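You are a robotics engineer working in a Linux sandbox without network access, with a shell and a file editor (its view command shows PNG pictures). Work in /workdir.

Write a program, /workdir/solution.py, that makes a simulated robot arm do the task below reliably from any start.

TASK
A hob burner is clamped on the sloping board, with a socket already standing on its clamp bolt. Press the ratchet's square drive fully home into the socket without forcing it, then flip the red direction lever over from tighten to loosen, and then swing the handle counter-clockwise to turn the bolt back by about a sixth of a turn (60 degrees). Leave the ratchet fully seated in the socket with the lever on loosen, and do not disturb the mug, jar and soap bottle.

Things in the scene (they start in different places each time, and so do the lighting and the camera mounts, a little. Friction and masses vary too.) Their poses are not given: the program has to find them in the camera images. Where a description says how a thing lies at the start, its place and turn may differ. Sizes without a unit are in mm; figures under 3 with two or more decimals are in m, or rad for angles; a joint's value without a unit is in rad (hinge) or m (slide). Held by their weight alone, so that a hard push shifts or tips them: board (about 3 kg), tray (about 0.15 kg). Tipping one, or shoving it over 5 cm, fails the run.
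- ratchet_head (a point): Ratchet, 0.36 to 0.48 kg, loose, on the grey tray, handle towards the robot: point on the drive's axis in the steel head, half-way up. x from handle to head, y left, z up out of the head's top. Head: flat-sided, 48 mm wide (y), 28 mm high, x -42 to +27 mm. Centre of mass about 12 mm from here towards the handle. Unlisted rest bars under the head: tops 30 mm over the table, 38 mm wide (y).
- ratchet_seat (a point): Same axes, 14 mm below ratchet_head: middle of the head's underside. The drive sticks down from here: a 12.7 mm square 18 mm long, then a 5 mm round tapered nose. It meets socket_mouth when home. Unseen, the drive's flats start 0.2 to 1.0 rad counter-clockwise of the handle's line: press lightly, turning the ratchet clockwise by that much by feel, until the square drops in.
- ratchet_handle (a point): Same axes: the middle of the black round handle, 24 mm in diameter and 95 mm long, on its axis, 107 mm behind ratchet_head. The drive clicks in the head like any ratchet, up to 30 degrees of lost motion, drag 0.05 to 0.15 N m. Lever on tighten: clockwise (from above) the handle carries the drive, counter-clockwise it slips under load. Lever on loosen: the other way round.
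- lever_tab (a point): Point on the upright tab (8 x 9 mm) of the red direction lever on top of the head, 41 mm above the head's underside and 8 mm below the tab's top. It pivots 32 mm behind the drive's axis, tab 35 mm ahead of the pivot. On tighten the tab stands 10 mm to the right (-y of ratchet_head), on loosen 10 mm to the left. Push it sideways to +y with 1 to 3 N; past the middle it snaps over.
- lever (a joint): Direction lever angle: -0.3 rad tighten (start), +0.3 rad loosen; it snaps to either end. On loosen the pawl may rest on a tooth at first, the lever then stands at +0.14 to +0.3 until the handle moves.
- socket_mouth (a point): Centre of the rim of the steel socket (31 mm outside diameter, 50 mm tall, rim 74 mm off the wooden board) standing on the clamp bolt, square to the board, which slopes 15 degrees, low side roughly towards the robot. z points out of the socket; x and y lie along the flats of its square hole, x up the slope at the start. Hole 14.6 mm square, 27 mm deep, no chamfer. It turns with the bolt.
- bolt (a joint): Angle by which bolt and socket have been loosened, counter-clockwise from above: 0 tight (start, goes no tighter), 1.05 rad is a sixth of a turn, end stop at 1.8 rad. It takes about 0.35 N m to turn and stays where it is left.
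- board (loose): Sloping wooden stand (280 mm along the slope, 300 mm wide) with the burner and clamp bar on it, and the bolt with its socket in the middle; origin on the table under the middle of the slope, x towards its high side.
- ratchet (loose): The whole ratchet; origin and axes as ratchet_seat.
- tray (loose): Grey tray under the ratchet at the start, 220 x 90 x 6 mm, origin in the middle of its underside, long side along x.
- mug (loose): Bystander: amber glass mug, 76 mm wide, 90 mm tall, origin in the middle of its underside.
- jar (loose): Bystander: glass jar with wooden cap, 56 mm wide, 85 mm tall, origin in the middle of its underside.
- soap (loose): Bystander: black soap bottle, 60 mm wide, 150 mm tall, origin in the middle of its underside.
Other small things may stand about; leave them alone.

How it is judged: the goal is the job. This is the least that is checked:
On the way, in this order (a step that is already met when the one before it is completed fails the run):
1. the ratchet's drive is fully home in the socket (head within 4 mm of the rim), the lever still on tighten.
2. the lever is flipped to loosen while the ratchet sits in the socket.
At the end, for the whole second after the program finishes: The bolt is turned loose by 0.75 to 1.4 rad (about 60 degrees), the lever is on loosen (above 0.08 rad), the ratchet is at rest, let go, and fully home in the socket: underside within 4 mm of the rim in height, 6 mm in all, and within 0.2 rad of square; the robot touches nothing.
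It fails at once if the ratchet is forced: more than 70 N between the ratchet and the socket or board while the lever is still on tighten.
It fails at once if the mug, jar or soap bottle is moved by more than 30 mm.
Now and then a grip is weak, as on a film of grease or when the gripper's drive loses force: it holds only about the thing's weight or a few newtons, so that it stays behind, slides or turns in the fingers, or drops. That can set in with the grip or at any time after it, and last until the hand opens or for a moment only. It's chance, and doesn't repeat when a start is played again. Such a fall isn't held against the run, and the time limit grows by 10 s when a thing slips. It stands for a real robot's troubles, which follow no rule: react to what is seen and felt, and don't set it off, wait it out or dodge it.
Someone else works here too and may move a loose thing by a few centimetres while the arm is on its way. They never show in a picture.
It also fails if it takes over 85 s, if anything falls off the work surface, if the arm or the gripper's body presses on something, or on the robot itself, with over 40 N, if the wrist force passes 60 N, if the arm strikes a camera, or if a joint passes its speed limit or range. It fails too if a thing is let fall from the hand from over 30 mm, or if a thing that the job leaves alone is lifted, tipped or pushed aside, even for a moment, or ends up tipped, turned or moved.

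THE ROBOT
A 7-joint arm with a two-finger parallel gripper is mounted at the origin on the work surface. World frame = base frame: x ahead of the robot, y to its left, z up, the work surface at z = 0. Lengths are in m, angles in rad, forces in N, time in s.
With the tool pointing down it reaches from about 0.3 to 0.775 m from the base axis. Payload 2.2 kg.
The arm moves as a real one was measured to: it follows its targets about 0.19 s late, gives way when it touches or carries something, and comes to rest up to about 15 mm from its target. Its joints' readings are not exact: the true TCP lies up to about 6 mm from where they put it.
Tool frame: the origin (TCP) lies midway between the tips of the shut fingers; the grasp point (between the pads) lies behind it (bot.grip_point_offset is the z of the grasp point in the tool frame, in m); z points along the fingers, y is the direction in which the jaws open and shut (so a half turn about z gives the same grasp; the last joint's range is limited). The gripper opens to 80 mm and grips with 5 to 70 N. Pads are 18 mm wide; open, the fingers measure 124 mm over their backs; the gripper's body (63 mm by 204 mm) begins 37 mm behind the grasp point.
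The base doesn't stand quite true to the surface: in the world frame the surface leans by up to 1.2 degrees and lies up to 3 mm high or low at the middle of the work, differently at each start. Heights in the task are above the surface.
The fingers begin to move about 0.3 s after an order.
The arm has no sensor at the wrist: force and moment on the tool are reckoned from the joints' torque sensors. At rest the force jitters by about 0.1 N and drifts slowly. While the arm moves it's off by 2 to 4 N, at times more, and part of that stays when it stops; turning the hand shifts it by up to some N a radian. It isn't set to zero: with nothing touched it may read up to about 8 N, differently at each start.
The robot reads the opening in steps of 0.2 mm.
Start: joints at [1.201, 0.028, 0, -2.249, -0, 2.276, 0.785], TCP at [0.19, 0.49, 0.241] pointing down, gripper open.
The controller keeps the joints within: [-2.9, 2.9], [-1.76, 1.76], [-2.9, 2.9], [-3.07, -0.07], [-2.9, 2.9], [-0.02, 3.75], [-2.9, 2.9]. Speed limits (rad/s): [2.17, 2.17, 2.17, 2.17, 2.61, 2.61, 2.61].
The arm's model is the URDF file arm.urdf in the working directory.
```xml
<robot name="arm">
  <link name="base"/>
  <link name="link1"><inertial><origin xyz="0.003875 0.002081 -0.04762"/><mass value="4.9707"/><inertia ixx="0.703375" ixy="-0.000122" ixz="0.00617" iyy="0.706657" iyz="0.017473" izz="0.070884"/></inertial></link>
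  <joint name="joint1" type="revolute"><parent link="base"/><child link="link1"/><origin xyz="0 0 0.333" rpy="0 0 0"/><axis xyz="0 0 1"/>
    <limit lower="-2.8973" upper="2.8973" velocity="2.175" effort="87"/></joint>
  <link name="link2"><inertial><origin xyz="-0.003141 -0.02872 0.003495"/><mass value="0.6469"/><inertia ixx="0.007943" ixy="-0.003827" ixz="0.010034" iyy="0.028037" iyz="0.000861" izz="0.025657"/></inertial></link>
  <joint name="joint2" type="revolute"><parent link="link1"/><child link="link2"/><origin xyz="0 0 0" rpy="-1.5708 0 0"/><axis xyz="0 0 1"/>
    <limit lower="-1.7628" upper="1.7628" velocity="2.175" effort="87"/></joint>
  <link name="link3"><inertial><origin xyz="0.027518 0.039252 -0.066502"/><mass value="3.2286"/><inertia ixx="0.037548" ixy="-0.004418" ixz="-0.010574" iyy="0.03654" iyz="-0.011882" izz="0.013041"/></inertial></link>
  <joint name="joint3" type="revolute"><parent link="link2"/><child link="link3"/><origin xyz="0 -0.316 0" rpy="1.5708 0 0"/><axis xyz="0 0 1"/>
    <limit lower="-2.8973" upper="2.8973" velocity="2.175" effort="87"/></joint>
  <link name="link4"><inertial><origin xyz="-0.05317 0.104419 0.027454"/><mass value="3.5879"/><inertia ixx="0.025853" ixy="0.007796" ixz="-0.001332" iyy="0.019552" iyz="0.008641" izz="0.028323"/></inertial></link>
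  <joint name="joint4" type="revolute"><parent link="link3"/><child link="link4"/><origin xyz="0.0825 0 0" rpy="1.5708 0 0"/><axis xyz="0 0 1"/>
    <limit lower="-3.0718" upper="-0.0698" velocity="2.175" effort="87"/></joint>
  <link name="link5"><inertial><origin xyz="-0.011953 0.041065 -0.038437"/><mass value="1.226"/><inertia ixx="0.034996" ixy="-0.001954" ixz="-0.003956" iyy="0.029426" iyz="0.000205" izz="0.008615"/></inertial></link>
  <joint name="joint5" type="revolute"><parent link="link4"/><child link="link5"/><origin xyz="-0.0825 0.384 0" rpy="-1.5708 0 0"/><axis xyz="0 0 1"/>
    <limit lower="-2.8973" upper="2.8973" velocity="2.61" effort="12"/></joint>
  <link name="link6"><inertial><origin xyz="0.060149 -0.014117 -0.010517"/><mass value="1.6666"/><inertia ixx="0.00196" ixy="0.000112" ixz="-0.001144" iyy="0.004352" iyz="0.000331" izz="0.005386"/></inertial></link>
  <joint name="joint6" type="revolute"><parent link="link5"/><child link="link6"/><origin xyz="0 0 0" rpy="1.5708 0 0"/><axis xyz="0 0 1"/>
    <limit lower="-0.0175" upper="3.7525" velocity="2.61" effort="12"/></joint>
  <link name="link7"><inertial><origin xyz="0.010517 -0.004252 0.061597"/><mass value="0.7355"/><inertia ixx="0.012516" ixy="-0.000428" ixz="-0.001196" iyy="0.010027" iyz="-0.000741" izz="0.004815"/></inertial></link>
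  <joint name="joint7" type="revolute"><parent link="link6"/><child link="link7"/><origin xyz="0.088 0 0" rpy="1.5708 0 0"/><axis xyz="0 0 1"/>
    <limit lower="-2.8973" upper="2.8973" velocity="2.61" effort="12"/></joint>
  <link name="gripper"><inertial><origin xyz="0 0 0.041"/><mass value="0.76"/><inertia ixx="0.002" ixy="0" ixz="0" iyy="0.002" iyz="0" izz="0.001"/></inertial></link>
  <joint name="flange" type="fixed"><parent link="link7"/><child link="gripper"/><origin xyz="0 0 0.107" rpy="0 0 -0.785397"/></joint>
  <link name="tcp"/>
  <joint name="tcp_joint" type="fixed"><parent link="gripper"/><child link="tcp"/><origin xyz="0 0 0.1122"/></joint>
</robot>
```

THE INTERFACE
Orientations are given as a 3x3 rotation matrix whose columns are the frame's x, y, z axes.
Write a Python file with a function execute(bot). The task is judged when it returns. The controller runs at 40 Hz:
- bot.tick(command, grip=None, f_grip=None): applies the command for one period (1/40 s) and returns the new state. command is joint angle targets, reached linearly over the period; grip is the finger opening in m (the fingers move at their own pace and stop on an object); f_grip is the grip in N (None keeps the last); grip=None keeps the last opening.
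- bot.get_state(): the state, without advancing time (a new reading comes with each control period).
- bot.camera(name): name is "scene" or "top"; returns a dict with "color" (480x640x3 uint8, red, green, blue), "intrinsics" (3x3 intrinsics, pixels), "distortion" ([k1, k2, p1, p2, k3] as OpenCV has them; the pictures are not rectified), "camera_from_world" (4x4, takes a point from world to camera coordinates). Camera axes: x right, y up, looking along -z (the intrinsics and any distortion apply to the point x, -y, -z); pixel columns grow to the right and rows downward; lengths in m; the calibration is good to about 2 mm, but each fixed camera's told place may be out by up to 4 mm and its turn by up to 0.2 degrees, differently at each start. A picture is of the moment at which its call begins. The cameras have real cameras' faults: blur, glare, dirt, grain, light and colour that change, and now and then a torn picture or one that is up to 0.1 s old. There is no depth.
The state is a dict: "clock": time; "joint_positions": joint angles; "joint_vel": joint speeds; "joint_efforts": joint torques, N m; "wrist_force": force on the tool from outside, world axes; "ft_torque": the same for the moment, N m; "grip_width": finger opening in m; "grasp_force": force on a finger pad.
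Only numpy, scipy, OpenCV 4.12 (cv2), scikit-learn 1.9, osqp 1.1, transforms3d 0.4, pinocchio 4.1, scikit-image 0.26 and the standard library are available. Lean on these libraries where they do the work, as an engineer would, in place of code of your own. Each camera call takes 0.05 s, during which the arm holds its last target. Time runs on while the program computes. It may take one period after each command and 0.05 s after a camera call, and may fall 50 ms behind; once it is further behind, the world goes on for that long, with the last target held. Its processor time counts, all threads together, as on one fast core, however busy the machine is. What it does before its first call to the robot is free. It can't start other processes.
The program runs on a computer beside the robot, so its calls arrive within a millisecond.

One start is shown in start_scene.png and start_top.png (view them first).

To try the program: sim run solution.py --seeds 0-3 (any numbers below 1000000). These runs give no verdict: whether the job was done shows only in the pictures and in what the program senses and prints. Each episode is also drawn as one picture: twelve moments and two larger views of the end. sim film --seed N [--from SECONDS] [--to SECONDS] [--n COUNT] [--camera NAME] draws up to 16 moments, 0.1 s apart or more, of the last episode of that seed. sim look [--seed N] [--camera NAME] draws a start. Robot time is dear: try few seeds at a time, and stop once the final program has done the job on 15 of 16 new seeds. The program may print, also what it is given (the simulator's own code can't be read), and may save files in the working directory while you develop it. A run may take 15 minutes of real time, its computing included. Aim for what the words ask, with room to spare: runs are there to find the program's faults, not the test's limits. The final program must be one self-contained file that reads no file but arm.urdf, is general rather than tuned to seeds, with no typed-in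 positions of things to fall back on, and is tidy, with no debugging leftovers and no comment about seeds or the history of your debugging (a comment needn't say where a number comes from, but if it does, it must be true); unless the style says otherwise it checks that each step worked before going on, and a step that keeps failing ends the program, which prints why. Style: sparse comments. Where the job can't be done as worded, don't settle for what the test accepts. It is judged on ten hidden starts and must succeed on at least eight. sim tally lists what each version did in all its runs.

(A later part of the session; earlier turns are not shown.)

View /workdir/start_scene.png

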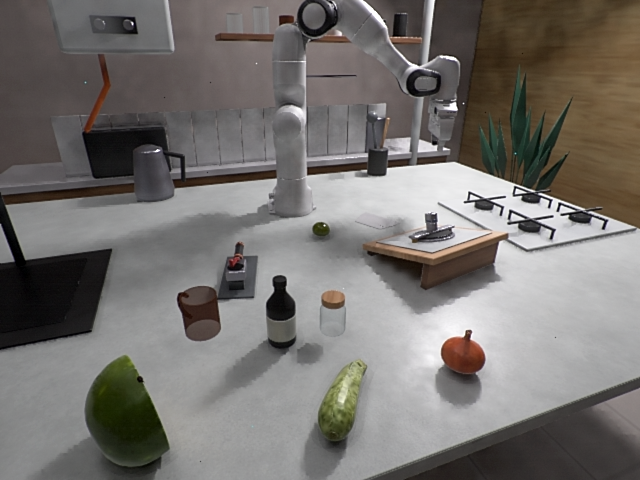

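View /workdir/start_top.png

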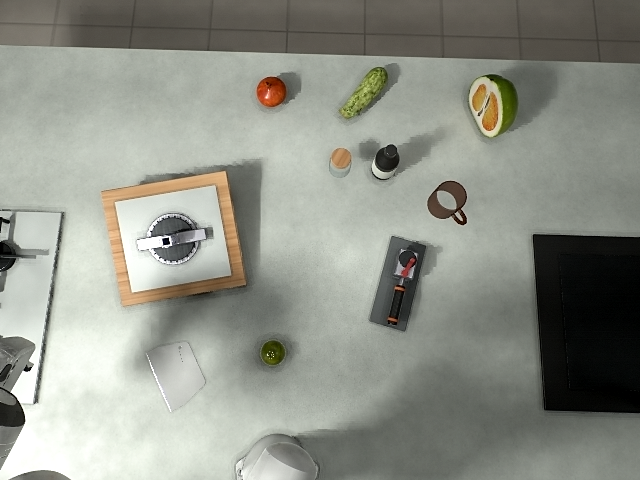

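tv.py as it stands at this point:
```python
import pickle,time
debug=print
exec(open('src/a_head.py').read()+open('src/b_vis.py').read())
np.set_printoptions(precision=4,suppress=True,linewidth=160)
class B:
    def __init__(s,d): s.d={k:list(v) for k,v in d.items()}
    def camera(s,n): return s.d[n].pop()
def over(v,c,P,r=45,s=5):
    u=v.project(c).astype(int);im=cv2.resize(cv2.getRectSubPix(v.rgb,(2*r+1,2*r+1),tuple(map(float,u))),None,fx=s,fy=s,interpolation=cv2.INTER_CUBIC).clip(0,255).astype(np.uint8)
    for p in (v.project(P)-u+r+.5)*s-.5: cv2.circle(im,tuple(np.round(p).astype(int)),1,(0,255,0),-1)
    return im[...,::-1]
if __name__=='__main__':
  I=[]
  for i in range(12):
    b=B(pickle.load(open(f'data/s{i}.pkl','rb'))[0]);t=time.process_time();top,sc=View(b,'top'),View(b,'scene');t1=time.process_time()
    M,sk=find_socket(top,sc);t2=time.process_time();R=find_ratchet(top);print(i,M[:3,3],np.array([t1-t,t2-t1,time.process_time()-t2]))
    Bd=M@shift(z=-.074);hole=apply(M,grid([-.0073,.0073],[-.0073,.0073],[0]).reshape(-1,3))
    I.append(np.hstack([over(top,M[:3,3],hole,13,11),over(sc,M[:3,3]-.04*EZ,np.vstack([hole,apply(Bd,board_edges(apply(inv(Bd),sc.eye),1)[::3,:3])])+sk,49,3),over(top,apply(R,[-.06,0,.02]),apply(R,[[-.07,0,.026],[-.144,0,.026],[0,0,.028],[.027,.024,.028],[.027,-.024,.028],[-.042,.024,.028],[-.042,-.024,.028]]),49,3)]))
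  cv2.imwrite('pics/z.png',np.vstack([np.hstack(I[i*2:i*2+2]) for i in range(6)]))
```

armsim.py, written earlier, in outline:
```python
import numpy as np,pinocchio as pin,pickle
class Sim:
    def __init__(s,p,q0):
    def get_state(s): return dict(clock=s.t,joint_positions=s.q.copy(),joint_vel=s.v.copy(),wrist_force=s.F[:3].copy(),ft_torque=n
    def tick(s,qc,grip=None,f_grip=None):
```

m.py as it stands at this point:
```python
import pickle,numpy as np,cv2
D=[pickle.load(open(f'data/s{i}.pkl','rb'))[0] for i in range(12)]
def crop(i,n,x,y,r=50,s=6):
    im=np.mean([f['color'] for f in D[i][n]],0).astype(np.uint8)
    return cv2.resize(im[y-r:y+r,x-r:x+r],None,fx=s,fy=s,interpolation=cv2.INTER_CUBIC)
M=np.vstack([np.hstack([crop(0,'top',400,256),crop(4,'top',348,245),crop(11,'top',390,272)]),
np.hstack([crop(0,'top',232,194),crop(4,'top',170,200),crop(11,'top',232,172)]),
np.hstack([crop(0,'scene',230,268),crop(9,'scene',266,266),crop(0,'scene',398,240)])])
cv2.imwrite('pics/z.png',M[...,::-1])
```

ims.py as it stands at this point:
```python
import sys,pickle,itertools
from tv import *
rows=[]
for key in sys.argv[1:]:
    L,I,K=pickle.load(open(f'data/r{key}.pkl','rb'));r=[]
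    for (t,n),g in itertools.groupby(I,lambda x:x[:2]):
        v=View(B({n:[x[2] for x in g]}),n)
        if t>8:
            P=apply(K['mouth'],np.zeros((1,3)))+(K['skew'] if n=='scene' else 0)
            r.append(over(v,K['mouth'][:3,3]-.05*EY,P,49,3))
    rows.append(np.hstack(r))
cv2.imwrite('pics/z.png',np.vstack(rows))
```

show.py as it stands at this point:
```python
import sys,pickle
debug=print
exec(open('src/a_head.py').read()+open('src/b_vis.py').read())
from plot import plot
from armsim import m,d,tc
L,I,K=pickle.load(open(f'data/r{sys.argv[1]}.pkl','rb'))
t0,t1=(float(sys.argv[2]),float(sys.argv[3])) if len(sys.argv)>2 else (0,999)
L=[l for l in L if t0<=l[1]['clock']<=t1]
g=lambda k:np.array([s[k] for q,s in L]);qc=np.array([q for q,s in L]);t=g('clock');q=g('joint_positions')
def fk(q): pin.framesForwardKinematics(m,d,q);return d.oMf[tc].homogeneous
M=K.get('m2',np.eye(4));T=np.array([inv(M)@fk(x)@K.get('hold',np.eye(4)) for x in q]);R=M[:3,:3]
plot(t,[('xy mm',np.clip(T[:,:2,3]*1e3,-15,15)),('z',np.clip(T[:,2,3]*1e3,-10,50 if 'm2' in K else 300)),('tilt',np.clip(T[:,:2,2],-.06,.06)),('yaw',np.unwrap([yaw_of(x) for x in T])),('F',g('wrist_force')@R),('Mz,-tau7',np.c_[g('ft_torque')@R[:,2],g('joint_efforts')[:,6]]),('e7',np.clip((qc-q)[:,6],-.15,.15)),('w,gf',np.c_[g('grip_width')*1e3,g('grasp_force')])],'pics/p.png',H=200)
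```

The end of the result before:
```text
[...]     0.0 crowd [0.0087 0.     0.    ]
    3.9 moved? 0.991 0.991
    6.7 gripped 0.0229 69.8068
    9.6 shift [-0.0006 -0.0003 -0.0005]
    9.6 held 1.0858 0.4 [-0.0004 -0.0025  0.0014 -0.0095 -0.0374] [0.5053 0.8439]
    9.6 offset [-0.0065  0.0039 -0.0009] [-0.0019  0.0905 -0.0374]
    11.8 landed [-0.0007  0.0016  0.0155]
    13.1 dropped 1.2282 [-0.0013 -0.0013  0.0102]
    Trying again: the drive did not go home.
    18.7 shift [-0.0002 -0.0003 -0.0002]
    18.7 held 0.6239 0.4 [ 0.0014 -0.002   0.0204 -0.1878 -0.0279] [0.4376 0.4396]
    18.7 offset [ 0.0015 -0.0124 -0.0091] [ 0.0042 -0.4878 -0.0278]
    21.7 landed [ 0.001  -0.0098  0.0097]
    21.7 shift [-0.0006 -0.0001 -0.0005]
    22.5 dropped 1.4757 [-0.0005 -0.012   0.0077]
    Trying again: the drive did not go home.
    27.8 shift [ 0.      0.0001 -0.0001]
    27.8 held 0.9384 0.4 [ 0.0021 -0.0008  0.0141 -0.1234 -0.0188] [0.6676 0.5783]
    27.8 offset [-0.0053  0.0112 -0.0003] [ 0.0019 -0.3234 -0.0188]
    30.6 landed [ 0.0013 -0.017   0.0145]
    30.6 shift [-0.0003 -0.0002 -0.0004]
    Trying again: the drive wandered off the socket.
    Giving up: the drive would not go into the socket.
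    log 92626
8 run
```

```bash
cd /workdir; cat > ims.py <<'E'
import sys,pickle,itertools
from tv import *
from armsim import m,d,tc
def fk(q): pin.framesForwardKinematics(m,d,q);return d.oMf[tc].homogeneous
def load(key):
    L,I,K=pickle.load(open(f'data/r{key}.pkl','rb'));V={}
    for (t,n),g in itertools.groupby(I,lambda x:x[:2]): V.setdefault(t,{})[n]=View(B({n:[x[2] for x in g]}),n)
    return L,{t:v for t,v in V.items() if len(v)==2},K
if __name__=='__main__':
  r=[]
  for a in sys.argv[1:]:
    key,t,ang=a.split(':');L,V,K=load(key);v=V[min(V,key=lambda x:abs(x-float(t)))]
    T=K['mouth']@turn(float(ang)*EZ);P=apply(T,[[x,0,.014] for x in np.arange(-.15,.01,.01)])
    r+=[over(v['top'],apply(T,[-.06,0,.02]),P,47,5),over(v['scene'],apply(T,[-.06,0,.02]),P+K['skew'],47,5)]
  while len(r)%4:r.append(r[0]*0)
  cv2.imwrite('pics/z.png',np.vstack([np.hstack(r[i:i+4]) for i in range(0,len(r),4)]))
E
python ims.py 39403:29:2.7 82652:29:2.16 82361:30:3.15 65284:28:2.67 14785:9:1.55 14785:18:1.55 92626:9:1.55 92626:18:1.55; python show.py 39403 19 28; cp pics/p.png pics/p2.png; python show.py 14785 9 19; sim film --seed 9 --from 16 --to 20 --n 4 --camera scene
```

View /workdir/pics/z.png

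View /workdir/pics/p.png

```text
picture: /workdir/pics/part_1_9.png
```

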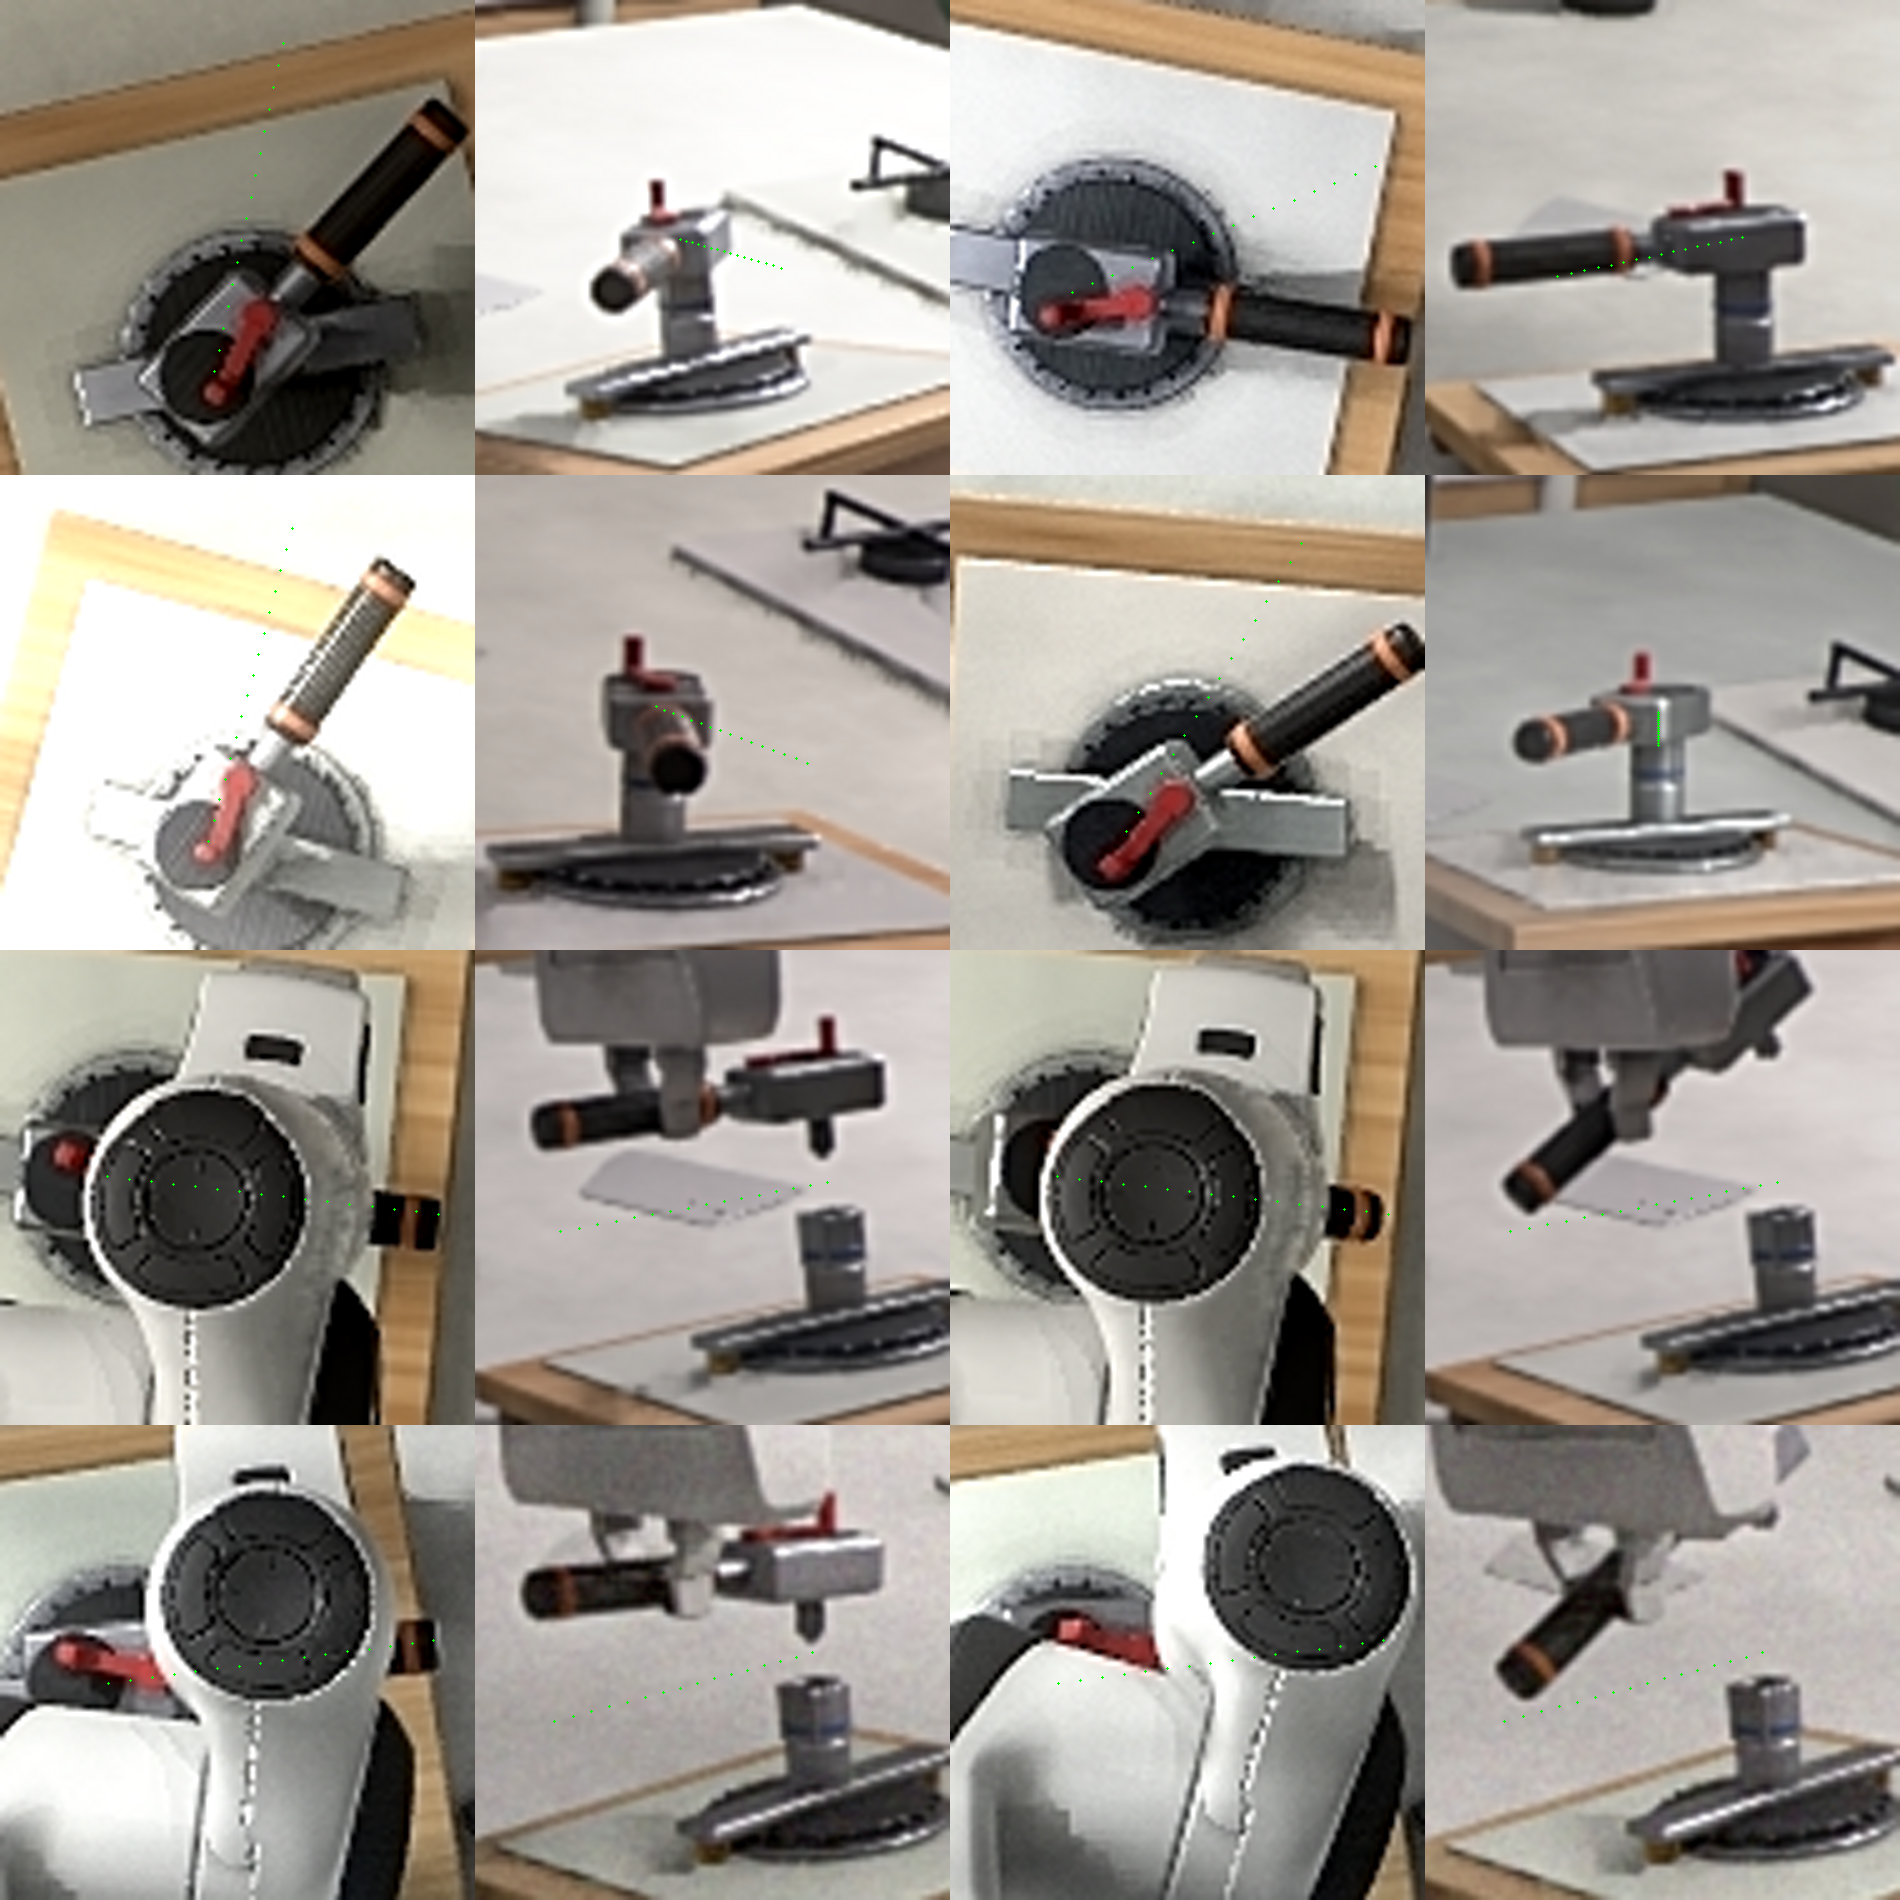

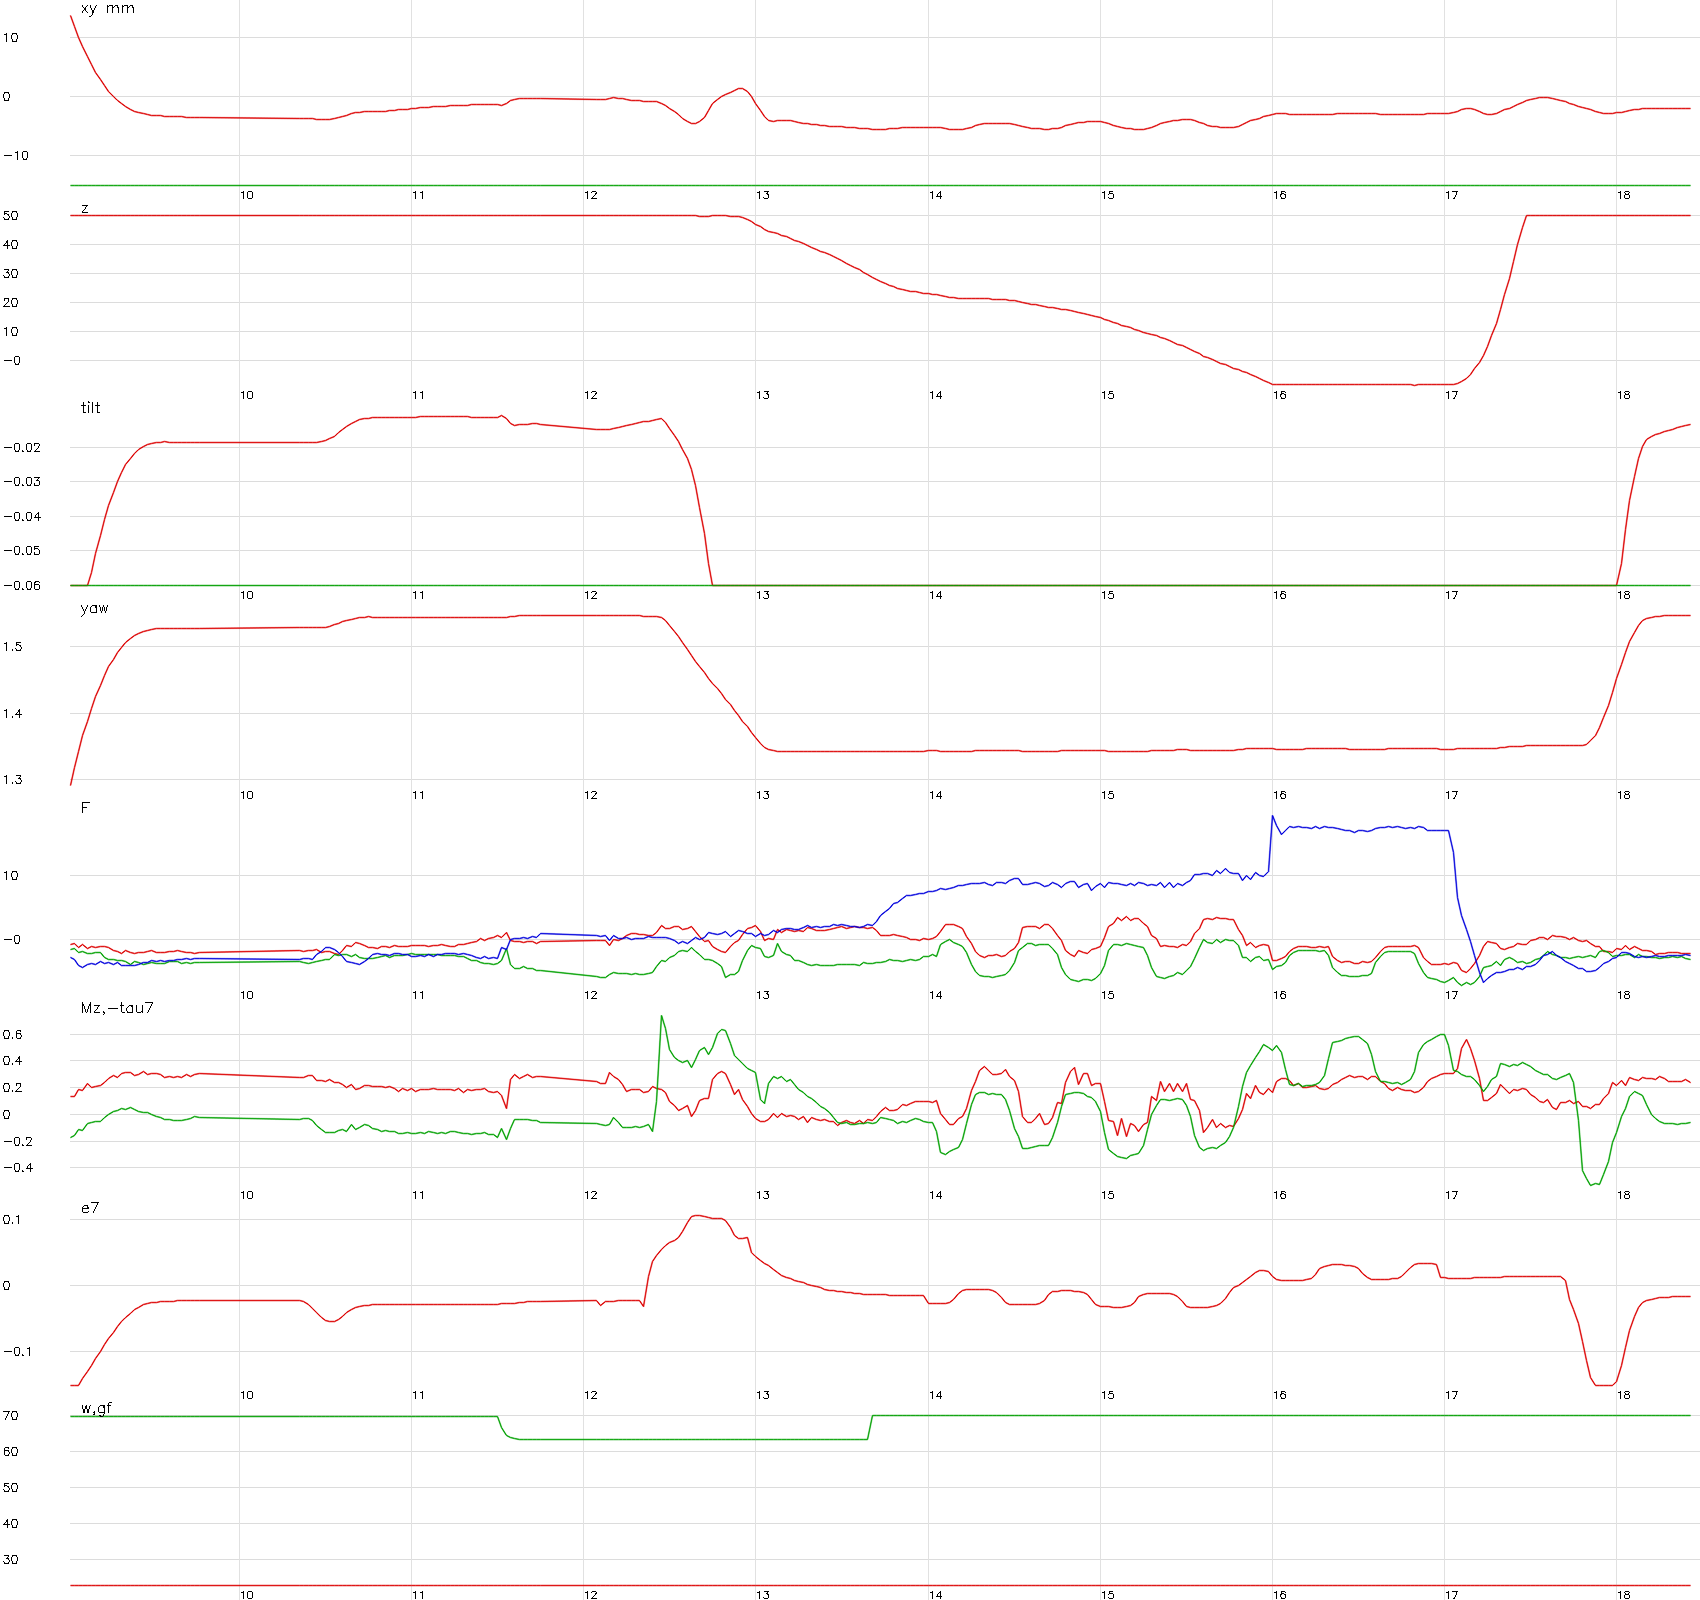

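```bash
cd /workdir; cat >> src/b_vis.py <<'E'
def locate_seated(top, scene, skew, mouth, angles):
    """Pose, in the socket's frame, of a ratchet whose drive is on the socket's axis, and how well it shows."""
    heights = np.arange(-0.003, 0.027, 0.001)
    shifts = heights[:, None] * mouth[:3, 2]
    best = -np.inf
    for angle in angles:
        eyes = [apply(inv(mouth @ turn(angle * EZ)), view.eye) for view in (top, scene)]
        above = handle_edges(eyes[0])[::3]
        beside = np.vstack([handle_edges(eyes[1])[::3], underside_edges(eyes[1], False)[::2]])
        for pitch in np.arange(-0.32, 0.09, 0.04):
            pose = turn(angle * EZ) @ turn(pitch * EY)
            score = contrast(top, mouth @ pose, above, shifts) + contrast(scene, mouth @ pose, beside, shifts + skew)
            if score.max() > best:
                best, found = score.max(), shift(z=heights[np.argmax(score)]) @ pose
    debug("seated", best, found[2, 3], yaw_of(found), np.arccos(found[2, 2]))
    return found, best


E
python - <<'E'
from ims import *
import tv
for key,a in (('39403',2.7),('82652',2.16),('82361',3.15),('65284',2.67),('73015',2.7)):
    L,V,K=load(key)
    for t in V:
        if t>25:
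            t0=time.process_time();top,sc=V[t]['top'],V[t]['scene']
            T,s=locate_seated(top,sc,K['skew'],K['mouth'],a+np.arange(-.9,0,.03));print(key,t,time.process_time()-t0);lever_on_loosen(top,K['mouth']@T)
            S,su=locate_ratchet(top,sc,K['skew'],K['mouth']@T,False);S=inv(K['mouth'])@S;print('    ',S[:3,3],yaw_of(S),np.arccos(S[2,2]))
E
python show.py 92626 9 19; cp pics/p.png pics/p2.png; python show.py 85381 12 22
```

View /workdir/pics/part_1_9.png

View /workdir/pics/p.png

```text
seated 1.5805225097216091 0.003 2.1600000000000006 0.04000000000000061
39403 29.075 0.305510003
lever 0.8225923777895616 0.46599428195090165
held 1.5547869722048442 0 [-0.001  -0.0016  0.0001 -0.0016 -0.0028] [np.float32(1.0), np.float32(0.72909325)]
     [0.0019 0.0001 0.003 ] 2.157160295423235 0.041562516571861594
seated 1.5353178097651554 0.015000000000000003 2.1900000000000004 0.12000000000000001
39403 38.475 0.31070326000000015
lever 0.8205712125864996 0.4308176605345919
held 1.4508923093477886 0.1 [-0.0008 -0.003   0.0025 -0.0291 -0.0113] [np.float32(1.0), np.float32(0.6533054)]
     [ 0.0008 -0.0002  0.0038] 2.178655835091793 0.04908172766467202
seated 1.493494672041673 0.016 2.1900000000000004 0.12000000000000001
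39403 47.8667 0.30805829100000004
lever 0.8191280532985323 0.4224934148430972
held 1.3998754719893138 0.4 [ 0.0017 -0.0006  0.0058 -0.0406 -0.0061] [np.float32(1.0), np.float32(0.6932996)]
     [ 0.0007 -0.0001  0.0053] 2.1838407822536343 0.06063749998149627
seated 1.87794891504141 -0.002 1.6200000000000006 1.4901161193847656e-08
82652 29.425 0.2793735019999999
lever 0.8179917731651148 0.4470272766625688
held 1.8943997740745544 0 [-0.0005 -0.0008  0.0014 -0.0072  0.0006] [np.float32(0.98333335), np.float32(0.9539731)]
     [ 0.0008 -0.0005 -0.0006] 1.620619112017834 0.007189457184248285
seated 1.2283039456376663 0.001 2.8200000000000003 0.08000000000000348
82361 30.75 0.28658299099999995
lever 0.7966991557905231 0.44265225765125493
held 1.463375018040339 0.1 [-0.0031 -0.0042 -0.0092  0.105  -0.056 ] [np.float32(0.9661896), np.float32(0.6111111)]
     [ 0.0054  0.0052 -0.0243] 2.7636344406515025 0.12499649527501035
seated 1.2041093166057881 0.007 2.8200000000000003 0.04000000000000616
82361 40.6917 0.320316606
lever 0.7754250034171222 0.3728827971569062
held 1.3011447375019392 0.4 [-0.0018 -0.0005 -0.0095  0.0812 -0.0163] [np.float32(0.98333335), np.float32(0.6261154)]
     [ 0.0046  0.0043 -0.0224] 2.8035790239045446 0.12114833391289202
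seated 1.6558301375462459 -0.003 2.22 0.04000000000000061
65284 28.45 0.3114535700000003
lever 0.75912485914914 0.36888163078416214
held 1.7096166451772055 0 [-0.0004 -0.      0.0011 -0.0026  0.0065] [np.float32(0.99865925), np.float32(0.91649437)]
     [ 0.0003 -0.0004 -0.0044] 2.226533392034029 0.03741533757426498
seated 1.6681509604820839 -0.003 2.22 0.04000000000000061
65284 37.375 0.3042518730000001
lever 0.768777718253225 0.3735568780126195
held 1.7218134085337322 0 [-0.0004 -0.0002  0.0012 -0.0034  0.004 ] [np.float32(0.9978229), np.float32(0.9156476)]
     [ 0.0004 -0.0002 -0.0042] 2.2240351477980123 0.03659435736178199
seated 1.666019971554096 -0.003 2.22 0.04000000000000061
65284 46.3083 0.3028862640000005
lever 0.7711329704470147 0.37709557990673337
held 1.7257302681605022 0 [-0.0004 -0.0003  0.0011 -0.0022  0.0031] [np.float32(1.0), np.float32(0.9114707)]
     [ 0.0005 -0.0002 -0.0044] 2.2230926199399907 0.03784519742526281
seated 1.3315987045948323 0.008 2.2200000000000006 0.04000000000000061
73015 28.0333 0.3075454019999997
lever 0.8106076788877079 0.4215728196930061
held 1.299030789732933 0.4 [-0.001  -0.0013 -0.0045  0.0317  0.0039] [np.float32(1.0), np.float32(0.5557183)]
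     [0.0016 0.0001 0.0035] 2.223907020577684 0.008311264456209383
seated 1.283531211889707 0.017 2.2500000000000004 0.07999999999999793
73015 37.2 0.31123083999999945
lever 0.8129484979047938 0.42455403691066573
held 1.3812566503882409 0.4 [-0.0014  0.0025  0.0005  0.0044  0.0193] [np.float32(1.0), np.float32(0.60309196)]
     [ 0.0032 -0.0041 -0.0023] 2.269463205519957 0.12442764649725482
seated 1.396335244178772 0.019 2.2800000000000007 0.11999999999999816
73015 46.35 0.3161433389999999
lever 0.8124300666319022 0.4236283037172561
held 1.3937974909941355 0.4 [-0.0001 -0.0022  0.0007  0.0007 -0.0139] [np.float32(1.0), np.float32(0.60996354)]
     [ 0.0041 -0.0014  0.0045] 2.2660455025208366 0.08068572036026195
```

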